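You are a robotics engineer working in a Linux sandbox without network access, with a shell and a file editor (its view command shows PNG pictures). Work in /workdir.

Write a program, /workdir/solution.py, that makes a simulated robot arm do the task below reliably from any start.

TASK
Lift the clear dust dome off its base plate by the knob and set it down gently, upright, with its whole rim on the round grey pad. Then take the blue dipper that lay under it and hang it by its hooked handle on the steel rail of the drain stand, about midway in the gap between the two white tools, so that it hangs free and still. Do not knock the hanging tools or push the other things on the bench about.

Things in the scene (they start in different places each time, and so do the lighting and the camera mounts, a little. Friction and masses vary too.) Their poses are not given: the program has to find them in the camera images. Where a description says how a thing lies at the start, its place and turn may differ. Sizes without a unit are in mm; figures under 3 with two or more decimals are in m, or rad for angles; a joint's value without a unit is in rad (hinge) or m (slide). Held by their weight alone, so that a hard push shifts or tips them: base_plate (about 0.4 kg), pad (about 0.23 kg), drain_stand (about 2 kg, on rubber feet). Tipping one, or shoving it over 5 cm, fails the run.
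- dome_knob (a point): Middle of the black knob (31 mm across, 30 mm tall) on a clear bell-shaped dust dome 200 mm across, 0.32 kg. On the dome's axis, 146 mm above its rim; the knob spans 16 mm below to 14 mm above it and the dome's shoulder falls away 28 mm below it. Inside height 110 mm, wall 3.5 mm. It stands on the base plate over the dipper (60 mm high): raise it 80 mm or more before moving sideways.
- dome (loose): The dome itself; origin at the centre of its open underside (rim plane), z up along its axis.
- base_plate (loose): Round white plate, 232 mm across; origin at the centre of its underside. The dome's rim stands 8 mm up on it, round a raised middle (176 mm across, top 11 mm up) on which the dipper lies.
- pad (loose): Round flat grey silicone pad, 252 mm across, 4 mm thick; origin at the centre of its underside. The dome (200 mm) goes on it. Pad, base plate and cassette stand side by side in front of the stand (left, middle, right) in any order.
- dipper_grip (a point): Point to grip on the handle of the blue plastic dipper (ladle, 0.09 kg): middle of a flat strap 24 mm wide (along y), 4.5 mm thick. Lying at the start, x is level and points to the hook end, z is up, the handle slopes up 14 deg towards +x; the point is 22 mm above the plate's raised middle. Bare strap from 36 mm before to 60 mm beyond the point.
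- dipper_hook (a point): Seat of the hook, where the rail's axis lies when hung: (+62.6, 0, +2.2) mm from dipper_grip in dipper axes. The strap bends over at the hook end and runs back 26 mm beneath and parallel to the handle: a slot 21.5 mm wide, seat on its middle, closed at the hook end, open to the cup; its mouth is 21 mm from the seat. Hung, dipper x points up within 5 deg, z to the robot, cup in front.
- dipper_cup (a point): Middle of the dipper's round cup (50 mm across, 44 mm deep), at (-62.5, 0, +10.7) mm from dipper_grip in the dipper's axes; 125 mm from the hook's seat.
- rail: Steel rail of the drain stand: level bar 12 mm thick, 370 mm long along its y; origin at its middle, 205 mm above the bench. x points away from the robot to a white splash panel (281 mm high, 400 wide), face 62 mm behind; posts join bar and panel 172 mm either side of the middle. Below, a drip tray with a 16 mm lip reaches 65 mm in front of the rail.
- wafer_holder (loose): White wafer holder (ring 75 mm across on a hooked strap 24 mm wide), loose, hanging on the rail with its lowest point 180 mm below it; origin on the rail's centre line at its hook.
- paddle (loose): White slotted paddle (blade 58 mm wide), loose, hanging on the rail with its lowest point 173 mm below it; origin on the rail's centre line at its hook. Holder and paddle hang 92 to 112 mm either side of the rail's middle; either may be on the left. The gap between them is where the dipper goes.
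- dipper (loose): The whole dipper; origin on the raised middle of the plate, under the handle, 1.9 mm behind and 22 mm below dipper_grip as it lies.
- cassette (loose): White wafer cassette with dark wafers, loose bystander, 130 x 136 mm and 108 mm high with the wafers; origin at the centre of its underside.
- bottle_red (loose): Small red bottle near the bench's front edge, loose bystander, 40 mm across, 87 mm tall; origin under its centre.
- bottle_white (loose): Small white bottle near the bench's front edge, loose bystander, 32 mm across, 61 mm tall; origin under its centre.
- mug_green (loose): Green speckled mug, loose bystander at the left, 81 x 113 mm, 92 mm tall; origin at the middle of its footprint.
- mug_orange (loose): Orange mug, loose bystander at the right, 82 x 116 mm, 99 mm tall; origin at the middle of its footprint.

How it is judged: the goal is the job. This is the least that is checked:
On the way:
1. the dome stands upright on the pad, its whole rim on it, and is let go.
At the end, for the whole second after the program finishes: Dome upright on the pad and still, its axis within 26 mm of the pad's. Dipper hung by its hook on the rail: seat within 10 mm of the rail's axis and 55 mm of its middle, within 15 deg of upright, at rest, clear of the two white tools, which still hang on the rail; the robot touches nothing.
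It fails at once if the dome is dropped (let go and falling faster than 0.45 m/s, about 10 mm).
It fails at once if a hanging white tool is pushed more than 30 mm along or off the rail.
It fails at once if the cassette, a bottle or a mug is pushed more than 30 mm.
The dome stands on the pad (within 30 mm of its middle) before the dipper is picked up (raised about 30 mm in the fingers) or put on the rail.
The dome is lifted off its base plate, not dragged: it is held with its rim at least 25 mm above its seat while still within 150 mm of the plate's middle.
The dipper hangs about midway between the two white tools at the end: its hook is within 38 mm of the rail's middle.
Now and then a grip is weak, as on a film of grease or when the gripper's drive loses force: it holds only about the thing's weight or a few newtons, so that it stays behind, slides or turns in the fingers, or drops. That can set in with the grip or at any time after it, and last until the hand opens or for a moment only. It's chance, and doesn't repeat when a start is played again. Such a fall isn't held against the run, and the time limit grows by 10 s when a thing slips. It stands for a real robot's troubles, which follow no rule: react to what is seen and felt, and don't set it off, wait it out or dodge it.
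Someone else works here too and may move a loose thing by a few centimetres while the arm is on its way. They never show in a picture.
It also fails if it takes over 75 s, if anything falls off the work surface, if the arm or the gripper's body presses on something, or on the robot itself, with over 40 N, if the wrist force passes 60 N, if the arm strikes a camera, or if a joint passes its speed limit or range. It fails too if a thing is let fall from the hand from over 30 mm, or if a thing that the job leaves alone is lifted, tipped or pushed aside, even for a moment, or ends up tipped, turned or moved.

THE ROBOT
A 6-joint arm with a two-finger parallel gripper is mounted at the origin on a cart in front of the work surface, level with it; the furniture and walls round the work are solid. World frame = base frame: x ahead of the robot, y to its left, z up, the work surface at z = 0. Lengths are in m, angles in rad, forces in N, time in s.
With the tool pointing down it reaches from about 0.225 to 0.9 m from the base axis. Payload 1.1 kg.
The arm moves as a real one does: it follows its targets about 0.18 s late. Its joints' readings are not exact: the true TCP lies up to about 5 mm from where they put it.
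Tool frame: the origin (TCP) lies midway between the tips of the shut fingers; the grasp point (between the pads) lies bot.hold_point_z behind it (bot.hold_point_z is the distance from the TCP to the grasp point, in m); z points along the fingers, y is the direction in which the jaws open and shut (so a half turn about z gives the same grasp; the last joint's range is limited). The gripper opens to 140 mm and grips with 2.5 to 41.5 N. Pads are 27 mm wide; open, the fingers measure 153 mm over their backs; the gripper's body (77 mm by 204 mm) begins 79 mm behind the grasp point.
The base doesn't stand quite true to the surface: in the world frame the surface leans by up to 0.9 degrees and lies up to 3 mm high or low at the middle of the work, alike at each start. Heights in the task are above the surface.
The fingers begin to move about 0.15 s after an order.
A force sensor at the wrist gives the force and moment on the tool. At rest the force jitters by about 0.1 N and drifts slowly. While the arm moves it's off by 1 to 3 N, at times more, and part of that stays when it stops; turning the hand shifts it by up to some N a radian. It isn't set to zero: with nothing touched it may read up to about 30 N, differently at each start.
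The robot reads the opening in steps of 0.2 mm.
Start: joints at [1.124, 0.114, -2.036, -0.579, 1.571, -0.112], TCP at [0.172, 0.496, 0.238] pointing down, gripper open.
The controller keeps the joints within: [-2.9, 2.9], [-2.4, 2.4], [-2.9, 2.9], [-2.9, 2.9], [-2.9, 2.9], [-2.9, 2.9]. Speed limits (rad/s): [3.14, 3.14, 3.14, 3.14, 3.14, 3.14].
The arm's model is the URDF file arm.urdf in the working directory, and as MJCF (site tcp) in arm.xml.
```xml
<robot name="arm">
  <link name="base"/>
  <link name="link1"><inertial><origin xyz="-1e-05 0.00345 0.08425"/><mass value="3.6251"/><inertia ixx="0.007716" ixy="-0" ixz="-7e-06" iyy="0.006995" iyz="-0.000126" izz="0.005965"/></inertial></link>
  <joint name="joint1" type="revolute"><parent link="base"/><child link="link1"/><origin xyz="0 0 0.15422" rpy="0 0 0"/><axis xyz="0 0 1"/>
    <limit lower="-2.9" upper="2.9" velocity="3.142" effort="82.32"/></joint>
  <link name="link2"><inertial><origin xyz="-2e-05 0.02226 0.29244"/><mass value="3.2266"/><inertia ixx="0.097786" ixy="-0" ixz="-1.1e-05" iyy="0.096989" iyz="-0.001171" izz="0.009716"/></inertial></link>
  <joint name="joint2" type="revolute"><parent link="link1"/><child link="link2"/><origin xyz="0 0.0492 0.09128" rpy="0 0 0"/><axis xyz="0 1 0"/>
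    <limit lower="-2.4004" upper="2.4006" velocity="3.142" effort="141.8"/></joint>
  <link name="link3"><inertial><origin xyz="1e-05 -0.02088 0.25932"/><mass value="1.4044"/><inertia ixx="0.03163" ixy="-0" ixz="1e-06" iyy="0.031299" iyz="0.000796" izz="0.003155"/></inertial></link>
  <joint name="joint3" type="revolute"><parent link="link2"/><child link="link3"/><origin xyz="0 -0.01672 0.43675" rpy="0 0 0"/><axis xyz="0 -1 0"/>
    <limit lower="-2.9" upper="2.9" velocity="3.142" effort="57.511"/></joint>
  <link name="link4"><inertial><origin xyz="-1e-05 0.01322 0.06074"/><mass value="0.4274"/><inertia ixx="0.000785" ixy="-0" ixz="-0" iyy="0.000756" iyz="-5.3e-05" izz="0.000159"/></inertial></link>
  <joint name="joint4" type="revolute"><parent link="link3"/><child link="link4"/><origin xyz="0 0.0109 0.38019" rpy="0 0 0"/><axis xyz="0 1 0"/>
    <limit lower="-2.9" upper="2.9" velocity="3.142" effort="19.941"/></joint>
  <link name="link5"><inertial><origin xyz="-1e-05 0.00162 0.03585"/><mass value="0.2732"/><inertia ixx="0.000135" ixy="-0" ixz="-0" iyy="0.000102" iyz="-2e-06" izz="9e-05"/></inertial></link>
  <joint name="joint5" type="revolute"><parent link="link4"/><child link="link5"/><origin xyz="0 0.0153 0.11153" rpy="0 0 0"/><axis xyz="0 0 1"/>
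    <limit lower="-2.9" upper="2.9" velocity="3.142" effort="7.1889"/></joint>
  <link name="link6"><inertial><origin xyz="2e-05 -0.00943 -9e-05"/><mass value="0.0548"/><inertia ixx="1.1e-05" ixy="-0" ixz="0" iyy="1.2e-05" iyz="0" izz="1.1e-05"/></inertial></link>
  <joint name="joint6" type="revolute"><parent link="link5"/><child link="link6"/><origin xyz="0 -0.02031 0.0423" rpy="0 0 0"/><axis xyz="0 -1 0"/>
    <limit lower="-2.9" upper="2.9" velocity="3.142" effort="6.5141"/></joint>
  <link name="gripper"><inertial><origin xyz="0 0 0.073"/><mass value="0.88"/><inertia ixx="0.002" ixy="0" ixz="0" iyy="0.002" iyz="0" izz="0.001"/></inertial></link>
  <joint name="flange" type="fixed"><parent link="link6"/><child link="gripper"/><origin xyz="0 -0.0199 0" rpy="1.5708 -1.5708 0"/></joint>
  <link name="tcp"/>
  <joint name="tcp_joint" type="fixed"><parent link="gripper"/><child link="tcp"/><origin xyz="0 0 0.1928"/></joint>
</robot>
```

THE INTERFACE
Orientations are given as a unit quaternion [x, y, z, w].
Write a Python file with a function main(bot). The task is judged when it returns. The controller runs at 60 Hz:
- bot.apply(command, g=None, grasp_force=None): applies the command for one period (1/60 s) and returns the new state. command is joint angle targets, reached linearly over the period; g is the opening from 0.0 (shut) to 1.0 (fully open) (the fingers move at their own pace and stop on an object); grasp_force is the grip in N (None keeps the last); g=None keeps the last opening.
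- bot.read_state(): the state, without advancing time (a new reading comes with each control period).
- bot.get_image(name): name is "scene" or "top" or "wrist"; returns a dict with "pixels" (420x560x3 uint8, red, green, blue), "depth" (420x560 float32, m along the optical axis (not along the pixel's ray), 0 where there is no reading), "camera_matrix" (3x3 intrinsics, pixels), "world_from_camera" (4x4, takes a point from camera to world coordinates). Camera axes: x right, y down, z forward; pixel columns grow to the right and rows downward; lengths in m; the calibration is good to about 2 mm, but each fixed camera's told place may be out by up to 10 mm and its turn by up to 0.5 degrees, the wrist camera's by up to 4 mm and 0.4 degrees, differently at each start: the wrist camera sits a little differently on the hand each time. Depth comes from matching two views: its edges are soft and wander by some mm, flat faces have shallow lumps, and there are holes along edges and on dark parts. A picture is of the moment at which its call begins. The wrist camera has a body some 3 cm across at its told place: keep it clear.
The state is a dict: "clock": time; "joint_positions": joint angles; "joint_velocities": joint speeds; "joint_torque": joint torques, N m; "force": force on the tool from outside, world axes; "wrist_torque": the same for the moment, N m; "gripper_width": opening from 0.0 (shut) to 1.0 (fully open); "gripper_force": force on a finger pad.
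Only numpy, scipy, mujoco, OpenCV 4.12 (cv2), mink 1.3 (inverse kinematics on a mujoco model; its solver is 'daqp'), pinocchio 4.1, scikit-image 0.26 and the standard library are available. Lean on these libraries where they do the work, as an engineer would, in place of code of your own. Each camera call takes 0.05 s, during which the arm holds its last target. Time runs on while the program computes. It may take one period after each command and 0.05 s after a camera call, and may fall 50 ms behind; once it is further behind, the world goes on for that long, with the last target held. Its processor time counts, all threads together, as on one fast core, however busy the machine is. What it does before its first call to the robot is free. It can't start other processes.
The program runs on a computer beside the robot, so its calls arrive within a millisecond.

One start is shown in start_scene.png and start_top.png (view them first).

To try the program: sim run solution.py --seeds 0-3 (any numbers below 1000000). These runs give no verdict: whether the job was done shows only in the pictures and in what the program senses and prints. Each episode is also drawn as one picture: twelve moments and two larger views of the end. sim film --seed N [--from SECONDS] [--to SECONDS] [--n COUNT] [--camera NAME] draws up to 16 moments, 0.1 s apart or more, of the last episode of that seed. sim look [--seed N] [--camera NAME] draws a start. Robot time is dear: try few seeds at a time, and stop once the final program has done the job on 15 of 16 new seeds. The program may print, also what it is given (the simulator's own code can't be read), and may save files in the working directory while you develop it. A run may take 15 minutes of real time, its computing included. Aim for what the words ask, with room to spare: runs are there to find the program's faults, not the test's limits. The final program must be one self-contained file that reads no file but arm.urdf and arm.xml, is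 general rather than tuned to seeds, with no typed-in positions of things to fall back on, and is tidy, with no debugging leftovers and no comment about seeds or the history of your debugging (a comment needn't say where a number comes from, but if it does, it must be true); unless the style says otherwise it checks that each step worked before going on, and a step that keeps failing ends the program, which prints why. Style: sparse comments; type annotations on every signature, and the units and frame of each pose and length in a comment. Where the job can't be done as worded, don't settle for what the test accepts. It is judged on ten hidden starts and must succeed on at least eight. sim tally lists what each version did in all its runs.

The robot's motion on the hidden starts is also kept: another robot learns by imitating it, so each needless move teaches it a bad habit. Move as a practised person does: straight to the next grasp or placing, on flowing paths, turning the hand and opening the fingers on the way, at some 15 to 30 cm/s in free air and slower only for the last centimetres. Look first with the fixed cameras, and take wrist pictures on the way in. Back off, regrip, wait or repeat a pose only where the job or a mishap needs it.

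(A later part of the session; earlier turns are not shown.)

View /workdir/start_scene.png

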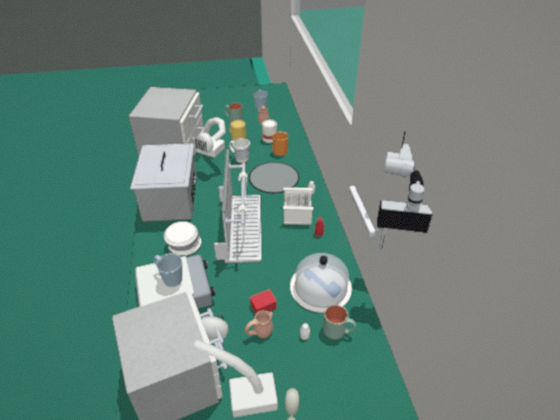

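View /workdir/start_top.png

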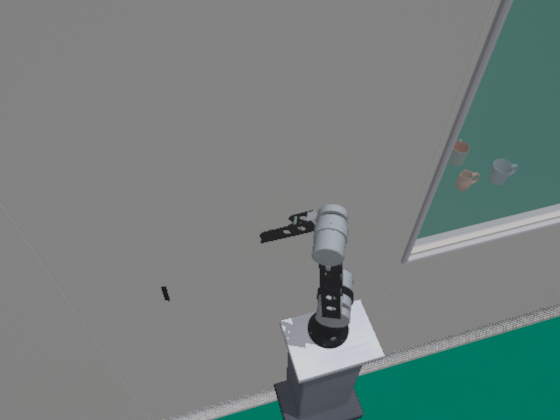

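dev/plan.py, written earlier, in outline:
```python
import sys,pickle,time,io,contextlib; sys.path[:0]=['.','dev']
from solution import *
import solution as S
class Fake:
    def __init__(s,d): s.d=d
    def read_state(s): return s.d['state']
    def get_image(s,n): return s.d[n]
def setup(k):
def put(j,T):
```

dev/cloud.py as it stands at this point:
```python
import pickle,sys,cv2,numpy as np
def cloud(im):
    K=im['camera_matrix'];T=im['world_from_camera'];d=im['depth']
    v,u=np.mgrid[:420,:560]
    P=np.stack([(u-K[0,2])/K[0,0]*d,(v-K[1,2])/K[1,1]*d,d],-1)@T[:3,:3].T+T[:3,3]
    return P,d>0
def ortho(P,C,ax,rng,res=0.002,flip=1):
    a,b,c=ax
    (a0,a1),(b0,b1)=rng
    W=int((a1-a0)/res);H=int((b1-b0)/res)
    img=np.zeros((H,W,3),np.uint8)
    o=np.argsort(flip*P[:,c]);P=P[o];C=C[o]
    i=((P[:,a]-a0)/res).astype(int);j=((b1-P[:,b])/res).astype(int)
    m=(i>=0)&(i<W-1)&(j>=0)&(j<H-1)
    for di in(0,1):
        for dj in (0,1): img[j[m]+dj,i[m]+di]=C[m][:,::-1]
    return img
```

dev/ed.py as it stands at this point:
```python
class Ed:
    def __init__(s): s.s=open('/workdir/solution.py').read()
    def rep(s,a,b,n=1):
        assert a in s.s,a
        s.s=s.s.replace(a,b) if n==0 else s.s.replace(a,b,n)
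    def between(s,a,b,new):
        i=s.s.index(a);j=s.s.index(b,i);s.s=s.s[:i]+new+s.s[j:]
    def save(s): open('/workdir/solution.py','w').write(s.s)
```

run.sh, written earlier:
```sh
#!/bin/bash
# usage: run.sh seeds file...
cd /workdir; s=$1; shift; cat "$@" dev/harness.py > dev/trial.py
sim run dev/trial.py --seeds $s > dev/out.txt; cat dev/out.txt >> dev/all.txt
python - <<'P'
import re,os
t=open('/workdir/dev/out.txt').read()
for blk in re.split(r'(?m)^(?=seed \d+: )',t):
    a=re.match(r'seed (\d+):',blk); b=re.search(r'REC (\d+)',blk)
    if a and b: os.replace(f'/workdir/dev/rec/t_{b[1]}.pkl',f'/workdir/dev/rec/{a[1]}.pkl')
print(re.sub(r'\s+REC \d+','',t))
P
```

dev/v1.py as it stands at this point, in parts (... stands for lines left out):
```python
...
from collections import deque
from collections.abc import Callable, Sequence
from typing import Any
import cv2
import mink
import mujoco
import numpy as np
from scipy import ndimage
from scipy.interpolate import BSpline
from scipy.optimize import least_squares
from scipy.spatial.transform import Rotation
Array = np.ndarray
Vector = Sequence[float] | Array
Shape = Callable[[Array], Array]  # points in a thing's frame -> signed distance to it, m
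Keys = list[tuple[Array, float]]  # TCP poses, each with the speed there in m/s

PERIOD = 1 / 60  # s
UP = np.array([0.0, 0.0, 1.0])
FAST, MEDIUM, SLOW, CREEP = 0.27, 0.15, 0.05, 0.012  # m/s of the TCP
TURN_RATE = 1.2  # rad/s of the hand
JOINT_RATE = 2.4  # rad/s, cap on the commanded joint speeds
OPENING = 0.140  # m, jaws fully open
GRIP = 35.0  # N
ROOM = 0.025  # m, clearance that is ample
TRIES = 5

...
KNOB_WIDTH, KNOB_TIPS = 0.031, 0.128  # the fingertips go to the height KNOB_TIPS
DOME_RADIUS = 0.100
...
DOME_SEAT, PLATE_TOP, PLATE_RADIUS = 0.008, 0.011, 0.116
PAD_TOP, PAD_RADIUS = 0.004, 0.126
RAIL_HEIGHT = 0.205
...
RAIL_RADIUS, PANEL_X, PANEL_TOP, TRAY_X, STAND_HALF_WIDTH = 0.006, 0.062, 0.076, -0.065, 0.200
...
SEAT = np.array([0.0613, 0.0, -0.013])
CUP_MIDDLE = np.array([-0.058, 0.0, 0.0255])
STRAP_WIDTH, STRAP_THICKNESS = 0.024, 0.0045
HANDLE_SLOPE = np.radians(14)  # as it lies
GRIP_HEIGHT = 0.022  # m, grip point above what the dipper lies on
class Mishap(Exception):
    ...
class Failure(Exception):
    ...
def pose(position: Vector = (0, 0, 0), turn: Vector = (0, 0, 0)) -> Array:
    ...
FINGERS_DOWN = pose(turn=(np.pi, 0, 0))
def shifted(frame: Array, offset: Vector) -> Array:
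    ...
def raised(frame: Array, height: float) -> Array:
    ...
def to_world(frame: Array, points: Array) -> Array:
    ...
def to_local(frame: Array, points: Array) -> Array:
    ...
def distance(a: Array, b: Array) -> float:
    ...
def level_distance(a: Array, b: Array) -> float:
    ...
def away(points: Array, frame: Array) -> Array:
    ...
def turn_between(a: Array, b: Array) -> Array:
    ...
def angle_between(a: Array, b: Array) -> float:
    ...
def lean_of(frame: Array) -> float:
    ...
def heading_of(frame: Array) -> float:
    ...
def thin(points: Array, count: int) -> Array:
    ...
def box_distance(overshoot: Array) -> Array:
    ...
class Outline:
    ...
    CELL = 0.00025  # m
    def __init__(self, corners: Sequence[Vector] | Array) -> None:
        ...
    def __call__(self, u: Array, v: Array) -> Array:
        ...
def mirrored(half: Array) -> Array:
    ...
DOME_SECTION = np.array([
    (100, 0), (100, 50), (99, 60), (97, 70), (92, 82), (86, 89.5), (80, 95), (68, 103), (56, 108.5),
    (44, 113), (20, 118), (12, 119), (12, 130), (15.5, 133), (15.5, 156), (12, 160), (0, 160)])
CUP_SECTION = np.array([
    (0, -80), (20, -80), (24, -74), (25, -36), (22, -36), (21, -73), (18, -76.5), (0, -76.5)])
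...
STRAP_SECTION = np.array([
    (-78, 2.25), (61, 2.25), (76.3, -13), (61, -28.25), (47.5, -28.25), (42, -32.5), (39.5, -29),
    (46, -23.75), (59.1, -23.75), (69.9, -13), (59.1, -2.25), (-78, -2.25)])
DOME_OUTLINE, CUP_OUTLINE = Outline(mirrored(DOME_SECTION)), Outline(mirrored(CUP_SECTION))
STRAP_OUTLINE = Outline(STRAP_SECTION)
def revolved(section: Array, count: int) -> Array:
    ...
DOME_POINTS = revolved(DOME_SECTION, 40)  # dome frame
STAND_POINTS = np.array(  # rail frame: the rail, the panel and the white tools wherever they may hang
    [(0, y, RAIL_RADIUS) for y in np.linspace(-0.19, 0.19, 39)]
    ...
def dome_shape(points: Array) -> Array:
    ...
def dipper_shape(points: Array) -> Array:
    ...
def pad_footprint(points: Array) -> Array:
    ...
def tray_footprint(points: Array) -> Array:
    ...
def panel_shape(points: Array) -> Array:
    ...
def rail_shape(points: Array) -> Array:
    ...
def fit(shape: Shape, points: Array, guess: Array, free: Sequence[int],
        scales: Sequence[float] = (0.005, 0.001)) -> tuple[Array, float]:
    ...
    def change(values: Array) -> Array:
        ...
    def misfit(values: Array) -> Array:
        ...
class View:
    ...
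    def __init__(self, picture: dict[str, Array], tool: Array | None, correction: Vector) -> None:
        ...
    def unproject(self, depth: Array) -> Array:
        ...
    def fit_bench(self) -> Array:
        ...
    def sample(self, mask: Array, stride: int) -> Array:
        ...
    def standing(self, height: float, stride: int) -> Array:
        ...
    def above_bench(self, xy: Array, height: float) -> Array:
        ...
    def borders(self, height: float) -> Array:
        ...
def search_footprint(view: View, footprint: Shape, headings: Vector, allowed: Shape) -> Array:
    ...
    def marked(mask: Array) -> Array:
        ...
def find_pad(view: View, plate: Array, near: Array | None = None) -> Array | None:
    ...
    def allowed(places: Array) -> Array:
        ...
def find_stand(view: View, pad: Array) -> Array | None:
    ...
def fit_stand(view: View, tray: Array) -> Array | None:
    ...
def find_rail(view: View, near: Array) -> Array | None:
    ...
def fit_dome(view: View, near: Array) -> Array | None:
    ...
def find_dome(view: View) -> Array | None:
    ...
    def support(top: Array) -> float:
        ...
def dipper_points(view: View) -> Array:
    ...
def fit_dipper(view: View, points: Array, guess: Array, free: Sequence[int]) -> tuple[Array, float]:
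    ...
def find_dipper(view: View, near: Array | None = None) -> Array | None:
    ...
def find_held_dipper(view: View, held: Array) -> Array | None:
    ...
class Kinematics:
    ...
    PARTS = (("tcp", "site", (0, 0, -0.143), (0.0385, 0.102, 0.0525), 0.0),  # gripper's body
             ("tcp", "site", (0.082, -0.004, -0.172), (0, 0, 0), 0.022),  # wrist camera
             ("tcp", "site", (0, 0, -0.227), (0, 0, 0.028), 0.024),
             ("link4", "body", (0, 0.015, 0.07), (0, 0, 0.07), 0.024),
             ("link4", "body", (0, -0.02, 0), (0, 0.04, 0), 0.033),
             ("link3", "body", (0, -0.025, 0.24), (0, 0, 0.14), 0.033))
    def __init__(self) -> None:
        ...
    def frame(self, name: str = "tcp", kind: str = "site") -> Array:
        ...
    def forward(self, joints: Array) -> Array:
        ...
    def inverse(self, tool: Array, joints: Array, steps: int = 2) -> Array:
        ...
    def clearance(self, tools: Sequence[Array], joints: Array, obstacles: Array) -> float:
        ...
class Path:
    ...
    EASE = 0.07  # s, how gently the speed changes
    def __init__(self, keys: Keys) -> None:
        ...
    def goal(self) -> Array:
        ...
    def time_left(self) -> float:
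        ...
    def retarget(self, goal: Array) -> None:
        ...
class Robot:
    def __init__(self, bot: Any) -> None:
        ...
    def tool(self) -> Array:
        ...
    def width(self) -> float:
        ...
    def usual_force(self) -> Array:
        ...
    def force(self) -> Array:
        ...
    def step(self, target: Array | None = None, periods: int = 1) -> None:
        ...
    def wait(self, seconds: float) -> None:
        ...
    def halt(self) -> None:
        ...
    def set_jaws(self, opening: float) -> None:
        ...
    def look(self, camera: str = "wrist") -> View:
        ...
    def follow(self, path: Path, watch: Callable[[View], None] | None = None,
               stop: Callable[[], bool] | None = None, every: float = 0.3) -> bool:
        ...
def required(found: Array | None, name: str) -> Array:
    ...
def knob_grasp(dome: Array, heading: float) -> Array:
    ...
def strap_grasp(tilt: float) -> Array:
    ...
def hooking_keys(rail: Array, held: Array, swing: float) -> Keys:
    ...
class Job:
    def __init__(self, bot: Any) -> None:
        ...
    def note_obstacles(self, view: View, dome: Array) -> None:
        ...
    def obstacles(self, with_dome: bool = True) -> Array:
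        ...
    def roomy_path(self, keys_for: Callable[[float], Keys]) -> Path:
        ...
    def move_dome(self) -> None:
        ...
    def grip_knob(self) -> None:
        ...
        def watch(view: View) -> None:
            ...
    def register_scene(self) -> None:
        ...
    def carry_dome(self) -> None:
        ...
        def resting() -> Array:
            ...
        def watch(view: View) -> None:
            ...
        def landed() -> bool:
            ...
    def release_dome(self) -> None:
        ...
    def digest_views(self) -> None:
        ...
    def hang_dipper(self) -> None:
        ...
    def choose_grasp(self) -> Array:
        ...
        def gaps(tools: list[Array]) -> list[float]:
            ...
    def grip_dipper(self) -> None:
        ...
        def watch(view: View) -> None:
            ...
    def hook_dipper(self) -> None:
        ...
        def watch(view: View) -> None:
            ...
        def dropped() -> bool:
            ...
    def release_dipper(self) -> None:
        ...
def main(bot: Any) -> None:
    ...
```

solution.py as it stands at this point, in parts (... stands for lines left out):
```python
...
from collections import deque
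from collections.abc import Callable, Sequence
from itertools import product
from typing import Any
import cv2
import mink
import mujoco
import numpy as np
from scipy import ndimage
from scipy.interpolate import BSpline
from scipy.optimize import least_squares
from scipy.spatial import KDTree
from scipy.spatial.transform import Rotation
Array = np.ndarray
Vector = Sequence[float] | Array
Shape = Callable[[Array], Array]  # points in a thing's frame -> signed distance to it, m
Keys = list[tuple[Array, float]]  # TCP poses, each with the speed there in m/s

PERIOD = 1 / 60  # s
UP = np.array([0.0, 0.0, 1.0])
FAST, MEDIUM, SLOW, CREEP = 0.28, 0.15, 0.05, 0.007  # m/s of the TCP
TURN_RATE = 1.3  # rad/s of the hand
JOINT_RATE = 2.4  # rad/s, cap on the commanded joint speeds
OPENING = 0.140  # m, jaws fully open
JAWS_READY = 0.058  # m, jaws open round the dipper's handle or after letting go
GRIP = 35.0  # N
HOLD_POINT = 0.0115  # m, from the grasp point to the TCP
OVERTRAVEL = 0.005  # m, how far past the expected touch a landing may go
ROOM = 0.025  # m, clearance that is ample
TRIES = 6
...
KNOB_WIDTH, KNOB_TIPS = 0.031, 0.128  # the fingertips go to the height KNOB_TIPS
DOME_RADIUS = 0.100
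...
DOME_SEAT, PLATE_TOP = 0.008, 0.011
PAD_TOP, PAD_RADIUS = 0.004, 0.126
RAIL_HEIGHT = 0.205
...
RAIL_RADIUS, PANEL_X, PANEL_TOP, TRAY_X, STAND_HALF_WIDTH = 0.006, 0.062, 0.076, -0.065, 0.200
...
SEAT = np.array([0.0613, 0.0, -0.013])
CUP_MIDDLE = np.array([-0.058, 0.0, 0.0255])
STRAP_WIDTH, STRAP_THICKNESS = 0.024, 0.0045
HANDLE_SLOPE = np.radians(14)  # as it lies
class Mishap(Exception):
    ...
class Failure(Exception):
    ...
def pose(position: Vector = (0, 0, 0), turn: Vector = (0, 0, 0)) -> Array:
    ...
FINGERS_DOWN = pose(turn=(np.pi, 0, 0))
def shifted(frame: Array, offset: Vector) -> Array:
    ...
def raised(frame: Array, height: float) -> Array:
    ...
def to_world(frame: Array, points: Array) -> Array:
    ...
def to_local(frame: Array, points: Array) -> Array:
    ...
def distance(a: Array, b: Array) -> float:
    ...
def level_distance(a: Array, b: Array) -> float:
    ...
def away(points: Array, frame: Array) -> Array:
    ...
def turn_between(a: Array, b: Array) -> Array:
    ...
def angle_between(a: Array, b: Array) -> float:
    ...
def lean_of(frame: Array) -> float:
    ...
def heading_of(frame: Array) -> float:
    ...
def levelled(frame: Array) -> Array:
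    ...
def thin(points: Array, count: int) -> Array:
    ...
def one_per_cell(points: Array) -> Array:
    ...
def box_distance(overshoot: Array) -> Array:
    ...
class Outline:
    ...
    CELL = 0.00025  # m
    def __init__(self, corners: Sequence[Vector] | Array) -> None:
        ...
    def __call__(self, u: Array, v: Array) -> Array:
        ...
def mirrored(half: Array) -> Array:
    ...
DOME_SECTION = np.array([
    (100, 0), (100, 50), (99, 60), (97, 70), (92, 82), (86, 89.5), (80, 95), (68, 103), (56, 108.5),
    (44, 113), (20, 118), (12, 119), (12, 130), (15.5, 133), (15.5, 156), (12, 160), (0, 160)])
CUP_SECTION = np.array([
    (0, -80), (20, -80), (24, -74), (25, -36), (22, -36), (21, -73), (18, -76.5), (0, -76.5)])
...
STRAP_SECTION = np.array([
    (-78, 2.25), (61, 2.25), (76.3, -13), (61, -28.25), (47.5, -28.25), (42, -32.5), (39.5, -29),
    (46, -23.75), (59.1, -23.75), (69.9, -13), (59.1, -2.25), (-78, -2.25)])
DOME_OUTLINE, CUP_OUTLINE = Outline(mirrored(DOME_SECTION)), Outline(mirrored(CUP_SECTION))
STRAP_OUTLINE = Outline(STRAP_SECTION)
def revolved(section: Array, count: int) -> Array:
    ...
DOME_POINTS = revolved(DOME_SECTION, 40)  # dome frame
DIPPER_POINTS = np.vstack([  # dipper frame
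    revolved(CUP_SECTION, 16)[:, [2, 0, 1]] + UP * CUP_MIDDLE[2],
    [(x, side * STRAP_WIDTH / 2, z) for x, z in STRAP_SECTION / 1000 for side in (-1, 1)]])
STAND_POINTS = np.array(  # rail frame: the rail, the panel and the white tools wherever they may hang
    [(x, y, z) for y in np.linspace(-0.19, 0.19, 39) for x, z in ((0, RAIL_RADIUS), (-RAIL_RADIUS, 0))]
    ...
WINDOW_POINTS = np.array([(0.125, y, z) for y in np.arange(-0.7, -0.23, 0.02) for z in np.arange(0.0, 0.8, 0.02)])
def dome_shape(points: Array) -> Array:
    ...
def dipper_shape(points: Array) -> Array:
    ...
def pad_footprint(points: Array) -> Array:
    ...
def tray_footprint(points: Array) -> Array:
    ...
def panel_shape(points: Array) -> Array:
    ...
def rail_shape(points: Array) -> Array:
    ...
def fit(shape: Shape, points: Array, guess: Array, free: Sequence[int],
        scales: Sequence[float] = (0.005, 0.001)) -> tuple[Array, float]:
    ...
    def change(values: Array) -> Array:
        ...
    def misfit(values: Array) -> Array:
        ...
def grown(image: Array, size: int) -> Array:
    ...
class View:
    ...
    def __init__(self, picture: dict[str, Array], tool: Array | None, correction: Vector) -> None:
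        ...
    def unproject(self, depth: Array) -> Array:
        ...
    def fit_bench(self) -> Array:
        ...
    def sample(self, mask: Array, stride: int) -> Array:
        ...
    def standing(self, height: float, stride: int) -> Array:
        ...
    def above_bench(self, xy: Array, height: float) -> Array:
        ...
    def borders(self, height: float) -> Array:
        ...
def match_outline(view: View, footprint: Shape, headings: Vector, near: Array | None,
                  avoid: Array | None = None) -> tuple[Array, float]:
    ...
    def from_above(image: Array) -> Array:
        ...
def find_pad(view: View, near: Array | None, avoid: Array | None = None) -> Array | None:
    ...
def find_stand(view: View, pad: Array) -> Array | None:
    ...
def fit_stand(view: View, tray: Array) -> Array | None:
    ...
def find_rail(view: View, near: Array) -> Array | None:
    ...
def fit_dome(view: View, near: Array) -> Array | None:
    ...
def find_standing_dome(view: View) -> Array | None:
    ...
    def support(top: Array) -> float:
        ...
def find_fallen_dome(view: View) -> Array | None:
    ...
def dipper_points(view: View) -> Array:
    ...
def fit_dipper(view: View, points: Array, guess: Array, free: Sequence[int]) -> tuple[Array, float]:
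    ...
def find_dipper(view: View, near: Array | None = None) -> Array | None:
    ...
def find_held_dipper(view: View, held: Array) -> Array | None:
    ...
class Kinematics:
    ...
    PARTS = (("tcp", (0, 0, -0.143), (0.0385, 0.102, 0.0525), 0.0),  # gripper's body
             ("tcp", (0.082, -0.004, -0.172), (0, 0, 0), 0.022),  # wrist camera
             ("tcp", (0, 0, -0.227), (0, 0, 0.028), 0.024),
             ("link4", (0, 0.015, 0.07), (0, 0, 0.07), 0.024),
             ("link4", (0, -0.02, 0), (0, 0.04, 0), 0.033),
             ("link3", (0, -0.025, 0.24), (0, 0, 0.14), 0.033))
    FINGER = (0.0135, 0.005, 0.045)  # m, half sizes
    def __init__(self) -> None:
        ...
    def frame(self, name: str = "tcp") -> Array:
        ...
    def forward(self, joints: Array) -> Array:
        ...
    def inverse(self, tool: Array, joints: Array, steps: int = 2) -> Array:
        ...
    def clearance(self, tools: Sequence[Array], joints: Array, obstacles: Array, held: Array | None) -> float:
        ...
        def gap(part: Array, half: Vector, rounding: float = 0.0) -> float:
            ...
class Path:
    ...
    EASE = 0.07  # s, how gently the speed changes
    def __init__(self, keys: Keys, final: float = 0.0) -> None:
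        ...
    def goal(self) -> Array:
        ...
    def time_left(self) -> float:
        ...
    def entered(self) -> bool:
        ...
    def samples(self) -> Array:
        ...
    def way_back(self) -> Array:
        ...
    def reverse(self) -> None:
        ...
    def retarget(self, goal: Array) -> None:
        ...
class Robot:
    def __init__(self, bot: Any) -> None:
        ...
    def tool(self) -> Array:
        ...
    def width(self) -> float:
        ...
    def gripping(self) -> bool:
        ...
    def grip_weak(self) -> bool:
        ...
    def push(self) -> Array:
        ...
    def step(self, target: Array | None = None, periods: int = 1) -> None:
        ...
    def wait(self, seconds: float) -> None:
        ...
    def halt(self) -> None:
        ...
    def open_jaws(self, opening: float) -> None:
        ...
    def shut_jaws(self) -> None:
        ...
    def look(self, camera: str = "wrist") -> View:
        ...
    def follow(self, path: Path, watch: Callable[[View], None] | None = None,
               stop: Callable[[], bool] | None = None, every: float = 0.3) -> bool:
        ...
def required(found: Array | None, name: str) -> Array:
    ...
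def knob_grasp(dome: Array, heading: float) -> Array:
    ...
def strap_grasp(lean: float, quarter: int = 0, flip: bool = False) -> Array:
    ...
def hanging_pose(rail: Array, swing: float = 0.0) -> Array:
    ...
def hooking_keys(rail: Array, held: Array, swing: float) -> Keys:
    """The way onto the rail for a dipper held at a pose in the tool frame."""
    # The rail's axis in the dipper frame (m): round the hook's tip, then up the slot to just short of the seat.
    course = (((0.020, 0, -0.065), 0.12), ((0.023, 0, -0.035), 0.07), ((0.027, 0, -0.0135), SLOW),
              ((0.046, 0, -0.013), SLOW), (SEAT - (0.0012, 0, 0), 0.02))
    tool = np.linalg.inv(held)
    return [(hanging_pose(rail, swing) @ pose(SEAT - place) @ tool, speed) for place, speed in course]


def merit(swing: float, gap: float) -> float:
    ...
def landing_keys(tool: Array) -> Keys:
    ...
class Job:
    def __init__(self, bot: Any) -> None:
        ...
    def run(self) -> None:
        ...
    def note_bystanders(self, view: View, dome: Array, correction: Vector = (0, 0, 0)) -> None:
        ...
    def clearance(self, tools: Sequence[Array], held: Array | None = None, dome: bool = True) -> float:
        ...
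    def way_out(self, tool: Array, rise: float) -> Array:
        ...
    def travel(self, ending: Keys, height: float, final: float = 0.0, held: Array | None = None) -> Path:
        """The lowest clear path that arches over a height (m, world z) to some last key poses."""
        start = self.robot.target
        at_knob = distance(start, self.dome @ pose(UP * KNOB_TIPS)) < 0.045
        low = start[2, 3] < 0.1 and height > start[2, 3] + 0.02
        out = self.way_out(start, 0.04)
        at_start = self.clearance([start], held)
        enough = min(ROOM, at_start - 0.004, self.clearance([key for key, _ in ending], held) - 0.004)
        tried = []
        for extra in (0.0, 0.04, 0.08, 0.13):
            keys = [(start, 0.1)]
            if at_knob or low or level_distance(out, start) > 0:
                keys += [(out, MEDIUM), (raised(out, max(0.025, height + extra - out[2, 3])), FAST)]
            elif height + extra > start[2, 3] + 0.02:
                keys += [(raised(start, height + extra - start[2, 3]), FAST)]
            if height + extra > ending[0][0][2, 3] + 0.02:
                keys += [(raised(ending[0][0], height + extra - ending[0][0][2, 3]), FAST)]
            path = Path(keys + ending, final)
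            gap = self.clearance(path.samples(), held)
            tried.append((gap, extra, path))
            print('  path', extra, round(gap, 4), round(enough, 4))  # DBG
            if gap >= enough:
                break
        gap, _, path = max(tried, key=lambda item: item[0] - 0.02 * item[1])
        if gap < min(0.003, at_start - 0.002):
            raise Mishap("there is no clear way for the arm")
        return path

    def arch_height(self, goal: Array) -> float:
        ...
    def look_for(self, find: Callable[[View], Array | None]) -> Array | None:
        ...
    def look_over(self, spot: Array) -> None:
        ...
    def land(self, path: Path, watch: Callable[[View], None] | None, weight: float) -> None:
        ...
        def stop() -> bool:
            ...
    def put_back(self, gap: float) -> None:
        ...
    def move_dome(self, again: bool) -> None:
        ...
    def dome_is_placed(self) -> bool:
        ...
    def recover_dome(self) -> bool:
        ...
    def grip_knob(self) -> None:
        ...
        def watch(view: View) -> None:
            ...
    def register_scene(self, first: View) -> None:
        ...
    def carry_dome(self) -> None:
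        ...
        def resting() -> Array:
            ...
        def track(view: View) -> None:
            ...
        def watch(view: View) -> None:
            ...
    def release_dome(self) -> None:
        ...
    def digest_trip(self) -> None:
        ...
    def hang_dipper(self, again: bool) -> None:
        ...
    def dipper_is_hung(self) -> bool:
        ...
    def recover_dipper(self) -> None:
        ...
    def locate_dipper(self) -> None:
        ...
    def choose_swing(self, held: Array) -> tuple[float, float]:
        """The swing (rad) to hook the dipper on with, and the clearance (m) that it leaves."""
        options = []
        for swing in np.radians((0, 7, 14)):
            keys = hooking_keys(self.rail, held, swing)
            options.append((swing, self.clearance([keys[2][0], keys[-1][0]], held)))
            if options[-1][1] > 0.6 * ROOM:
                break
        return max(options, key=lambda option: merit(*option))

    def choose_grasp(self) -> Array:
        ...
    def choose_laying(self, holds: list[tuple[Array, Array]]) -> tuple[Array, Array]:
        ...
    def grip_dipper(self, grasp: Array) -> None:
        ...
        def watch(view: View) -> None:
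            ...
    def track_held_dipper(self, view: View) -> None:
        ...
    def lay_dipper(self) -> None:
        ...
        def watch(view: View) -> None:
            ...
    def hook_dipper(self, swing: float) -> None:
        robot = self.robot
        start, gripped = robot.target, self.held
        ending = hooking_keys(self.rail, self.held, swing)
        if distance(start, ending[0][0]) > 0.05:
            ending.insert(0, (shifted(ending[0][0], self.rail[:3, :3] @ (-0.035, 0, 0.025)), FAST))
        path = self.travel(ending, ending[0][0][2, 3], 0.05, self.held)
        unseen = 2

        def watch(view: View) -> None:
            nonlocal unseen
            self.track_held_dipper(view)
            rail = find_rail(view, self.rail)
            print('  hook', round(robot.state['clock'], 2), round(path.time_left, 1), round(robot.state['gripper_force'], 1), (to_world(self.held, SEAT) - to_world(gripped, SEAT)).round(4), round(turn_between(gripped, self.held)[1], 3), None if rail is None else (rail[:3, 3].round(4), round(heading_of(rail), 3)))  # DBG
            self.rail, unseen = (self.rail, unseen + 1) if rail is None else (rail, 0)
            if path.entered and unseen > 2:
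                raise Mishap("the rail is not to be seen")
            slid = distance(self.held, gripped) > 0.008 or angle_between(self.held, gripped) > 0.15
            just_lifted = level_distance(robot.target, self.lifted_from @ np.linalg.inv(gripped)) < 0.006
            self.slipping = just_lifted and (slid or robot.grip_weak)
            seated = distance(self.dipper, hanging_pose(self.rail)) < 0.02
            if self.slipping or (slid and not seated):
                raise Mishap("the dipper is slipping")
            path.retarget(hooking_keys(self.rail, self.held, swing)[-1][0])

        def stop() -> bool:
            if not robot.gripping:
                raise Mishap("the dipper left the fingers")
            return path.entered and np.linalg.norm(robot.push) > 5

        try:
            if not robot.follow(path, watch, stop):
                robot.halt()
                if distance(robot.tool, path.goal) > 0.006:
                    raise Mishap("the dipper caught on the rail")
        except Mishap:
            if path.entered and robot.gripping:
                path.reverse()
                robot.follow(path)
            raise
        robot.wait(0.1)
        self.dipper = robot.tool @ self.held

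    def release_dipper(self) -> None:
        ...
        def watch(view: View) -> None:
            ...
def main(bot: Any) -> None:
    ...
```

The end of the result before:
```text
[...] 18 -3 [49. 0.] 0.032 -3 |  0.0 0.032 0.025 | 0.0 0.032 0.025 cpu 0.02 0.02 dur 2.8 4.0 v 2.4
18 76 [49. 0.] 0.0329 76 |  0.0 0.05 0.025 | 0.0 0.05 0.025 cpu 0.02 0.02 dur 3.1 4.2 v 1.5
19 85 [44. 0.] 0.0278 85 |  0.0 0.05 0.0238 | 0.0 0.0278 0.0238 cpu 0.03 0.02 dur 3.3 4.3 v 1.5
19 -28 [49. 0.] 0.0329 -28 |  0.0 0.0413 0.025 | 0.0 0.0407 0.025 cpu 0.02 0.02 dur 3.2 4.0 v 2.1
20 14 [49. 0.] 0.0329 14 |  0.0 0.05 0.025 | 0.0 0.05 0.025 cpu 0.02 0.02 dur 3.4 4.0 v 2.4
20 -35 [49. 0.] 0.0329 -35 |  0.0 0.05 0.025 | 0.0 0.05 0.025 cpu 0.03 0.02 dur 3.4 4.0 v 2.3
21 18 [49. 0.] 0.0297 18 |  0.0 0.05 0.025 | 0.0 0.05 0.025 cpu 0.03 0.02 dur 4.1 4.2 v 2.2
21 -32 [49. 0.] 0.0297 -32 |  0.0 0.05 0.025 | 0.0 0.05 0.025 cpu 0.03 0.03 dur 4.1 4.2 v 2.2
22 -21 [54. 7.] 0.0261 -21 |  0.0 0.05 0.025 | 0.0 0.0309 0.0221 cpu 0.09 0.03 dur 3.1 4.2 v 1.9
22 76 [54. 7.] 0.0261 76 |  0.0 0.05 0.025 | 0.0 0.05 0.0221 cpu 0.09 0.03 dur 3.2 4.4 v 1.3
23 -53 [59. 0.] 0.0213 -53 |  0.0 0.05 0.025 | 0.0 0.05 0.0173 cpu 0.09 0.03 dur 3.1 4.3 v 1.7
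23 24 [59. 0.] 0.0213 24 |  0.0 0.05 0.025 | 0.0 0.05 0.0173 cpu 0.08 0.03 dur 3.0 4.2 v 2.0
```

```bash
cd /workdir; cat > dev/t2.py <<'E'
import sys; sys.path[:0]=['.','dev']
from plan import *
j=setup(17);put(j,knob_grasp(j.dome,heading_of(j.rail)));K=j.robot.kinematics
for lean in(29,49):
    T=hooking_keys(j.rail,np.linalg.inv(strap_grasp(np.radians(lean))),0)[0][0];q=j.robot.joints;print(q)
    for i in range(12): q=K.inverse(T,q,2);print(q,abs(K.frame()-T).max().round(3))
from cloud import ortho
o=[]
for k in(6,10,5,0):
    j=setup(k);P=np.vstack([j.bystanders,to_world(j.rail,STAND_POINTS),to_world(j.dome,DOME_POINTS),to_world(j.plate,revolved(np.array([[116,0]]),60))]);col=cv2.applyColorMap((np.clip(P[:,2]/.3,0,1)*255).astype(np.uint8)[:,None],cv2.COLORMAP_TURBO)[:,0,::-1]
    o.append(cv2.dilate(ortho(P,col,(0,1,2),((.1,1.),(-.7,.7))),np.ones((2,2))))
cv2.imwrite('dev/v.png',np.hstack(o))
E
python dev/t2.py
```

View /workdir/dev/v.png

```text
[-0.792  0.347 -2.096 -0.872  1.571 -0.812]
[-0.545  0.502 -2.456 -1.872  2.002 -0.539] 0.546
[-0.117  0.998 -2.211 -2.872  1.813  0.034] 0.112
[-0.094  1.059 -2.101 -2.896  1.681 -0.03 ] 0.0
[-0.094  1.059 -2.101 -2.896  1.681 -0.03 ] 0.0
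[-0.094  1.059 -2.101 -2.896  1.681 -0.03 ] 0.0
[-0.094  1.059 -2.101 -2.896  1.681 -0.03 ] 0.0
[-0.094  1.059 -2.101 -2.896  1.681 -0.03 ] 0.0
[-0.094  1.059 -2.101 -2.896  1.681 -0.03 ] 0.0
[-0.094  1.059 -2.101 -2.896  1.681 -0.03 ] 0.0
[-0.094  1.059 -2.101 -2.896  1.681 -0.03 ] 0.0
[-0.094  1.059 -2.101 -2.896  1.681 -0.03 ] 0.0
[-0.094  1.059 -2.101 -2.896  1.681 -0.03 ] 0.0
[-0.792  0.347 -2.096 -0.872  1.571 -0.812]
[-0.45   0.48  -2.477 -1.872  1.903 -0.422] 0.28
[-0.065  0.813 -2.236 -2.458  1.659 -0.018] 0.034
[-0.085  0.801 -2.223 -2.411  1.657 -0.061] 0.0
[-0.085  0.801 -2.223 -2.411  1.657 -0.061] 0.0
[-0.085  0.801 -2.223 -2.411  1.657 -0.061] 0.0
[-0.085  0.801 -2.223 -2.411  1.657 -0.061] 0.0
[-0.085  0.801 -2.223 -2.411  1.657 -0.061] 0.0
[-0.085  0.801 -2.223 -2.411  1.657 -0.061] 0.0
[-0.085  0.801 -2.223 -2.411  1.657 -0.061] 0.0
[-0.085  0.801 -2.223 -2.411  1.657 -0.061] 0.0
[-0.085  0.801 -2.223 -2.411  1.657 -0.061] 0.0
[-0.085  0.801 -2.223 -2.411  1.657 -0.061] 0.0
```

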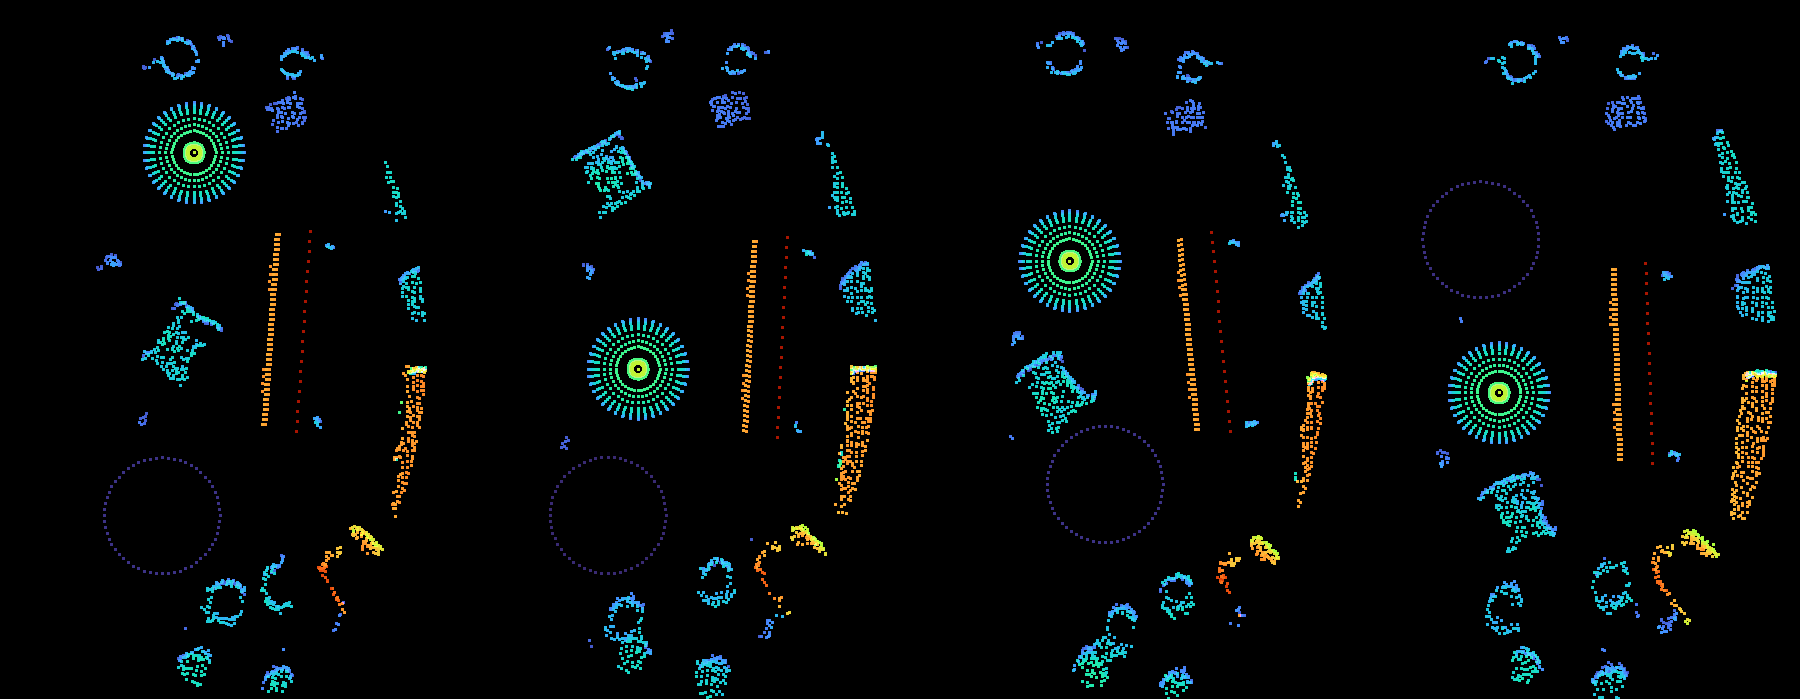

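```bash
cd /workdir; python - <<'E'
import sys; sys.path.insert(0,'dev')
from ed import Ed
e=Ed()
e.rep("TURN_RATE = 1.3","TURN_RATE = 1.2");e.rep("JOINT_RATE = 2.4","JOINT_RATE = 2.6")
e.rep("(0.020, 0, -0.065)","(0.020, 0, -0.060)")
e.rep("(-0.035, 0, 0.025)","(-0.025, 0, 0.04)")
e.rep("self.clearance([keys[2][0], keys[-1][0]], held)","self.clearance([key for key, _ in keys[::2]], held)")
e.rep("key=lambda item: item[0] - 0.02 * item[1])","key=lambda item: min(item[0], ROOM) + 3 * min(item[0], 0.012) - 0.15 * item[1])")
e.rep("path = self.travel(ending, ending[0][0][2, 3], 0.05, self.held)","path = self.travel(ending, ending[0][0][2, 3], 0.045, self.held)")
e.save()
E
dev/run.sh 10,13,14,4 solution.py
```

```text
seed 10: ran (21.77 s, 0.08 s of it while the program computed)
  peaks (forces smoothed over 0.04 s; joint_speed as a share of its limit): {'wrist_N': 6.42, 'joint_speed': 0.43}
  printed:
      landed 8.63 [ 0.     -0.0004  0.0008]
      released 8.95 [ 0.0001 -0.0003  0.0008] 0.003
      grasp 8.95 [44. 14.] 0.0185 -74 [ 0.422 -0.341  0.027] [0.699 0.024 0.203]
      path 0.0 0.0381 0.0159
      path 0.0 0.0216 0.0145
    Done: the dome stands on the pad and the dipper hangs on the rail.
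seed 13: ran (24.37 s, 0.14 s of it while the program computed)
  peaks (forces smoothed over 0.04 s; joint_speed as a share of its limit): {'wrist_N': 9.69, 'joint_speed': 0.47}; upsets: ['pad was moved 32 mm at 9.5 s']
  printed:
      landed 11.08 [0.0007 0.0002 0.0013]
      released 11.4 [0.0008 0.0002 0.0013] 0.008
      grasp 11.4 [54.  0.] 0.016 41 [ 0.453 -0.413  0.031] [0.678 0.077 0.204]
      path 0.0 0.0278 0.012
      path 0.0 0.0196 0.0156
    Done: the dome stands on the pad and the dipper hangs on the rail.
seed 14: ran (20.67 s, 0.13 s of it while the program computed)
  peaks (forces smoothed over 0.04 s; joint_speed as a share of its limit): {'wrist_N': 4.6, 'joint_speed': 0.39}
  printed:
      landed 8.12 [-0.0003 -0.0003  0.0025]
      released 8.43 [-0.0003 -0.0002  0.0016] 0.009
      grasp 8.43 [49.  0.] 0.0329 94 [0.526 0.254 0.029] [ 0.669 -0.125  0.202]
      path 0.0 0.05 0.025
      path 0.0 0.05 0.025
    Done: the dome stands on the pad and the dipper hangs on the rail.
seed 4: ran (24.81 s, 0.19 s of it while the program computed)
  peaks (forces smoothed over 0.04 s; joint_speed as a share of its limit): {'wrist_N': 13.67, 'joint_speed': 0.42}
  printed:
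      landed 9.11 [-0.0003 -0.0001  0.001 ]
      released 9.43 [-0.0001 -0.0002  0.0009] 0.005
      grasp 9.43 [49. 14.] 0.0161 -66 [ 0.417 -0.334  0.026] [0.657 0.113 0.2  ]
      path 0.0 0.043 0.0121
      path 0.0 0.0204 0.0164
    At 13.8 s: the dipper is slipping.
      found dipper 14.58 [ 0.414 -0.332  0.028] [0.24 0.01 0.97] -1.18
      grasp 14.58 [49. 14.] 0.0199 -68 [ 0.414 -0.332  0.028] [0.657 0.113 0.2  ]
      path 0.0 0.0319 0.0159
      path 0.0 0.0201 0.0161
    Done: the dome stands on the pad and the dipper hangs on the rail.
seed 4 drawn, picture: /workdir/pics/film_47_4.png
seed 10 drawn, picture: /workdir/pics/film_47_10.png
seed 13 drawn, picture: /workdir/pics/film_47_13.png
seed 14 drawn, picture: /workdir/pics/film_47_14.png
4 run
```

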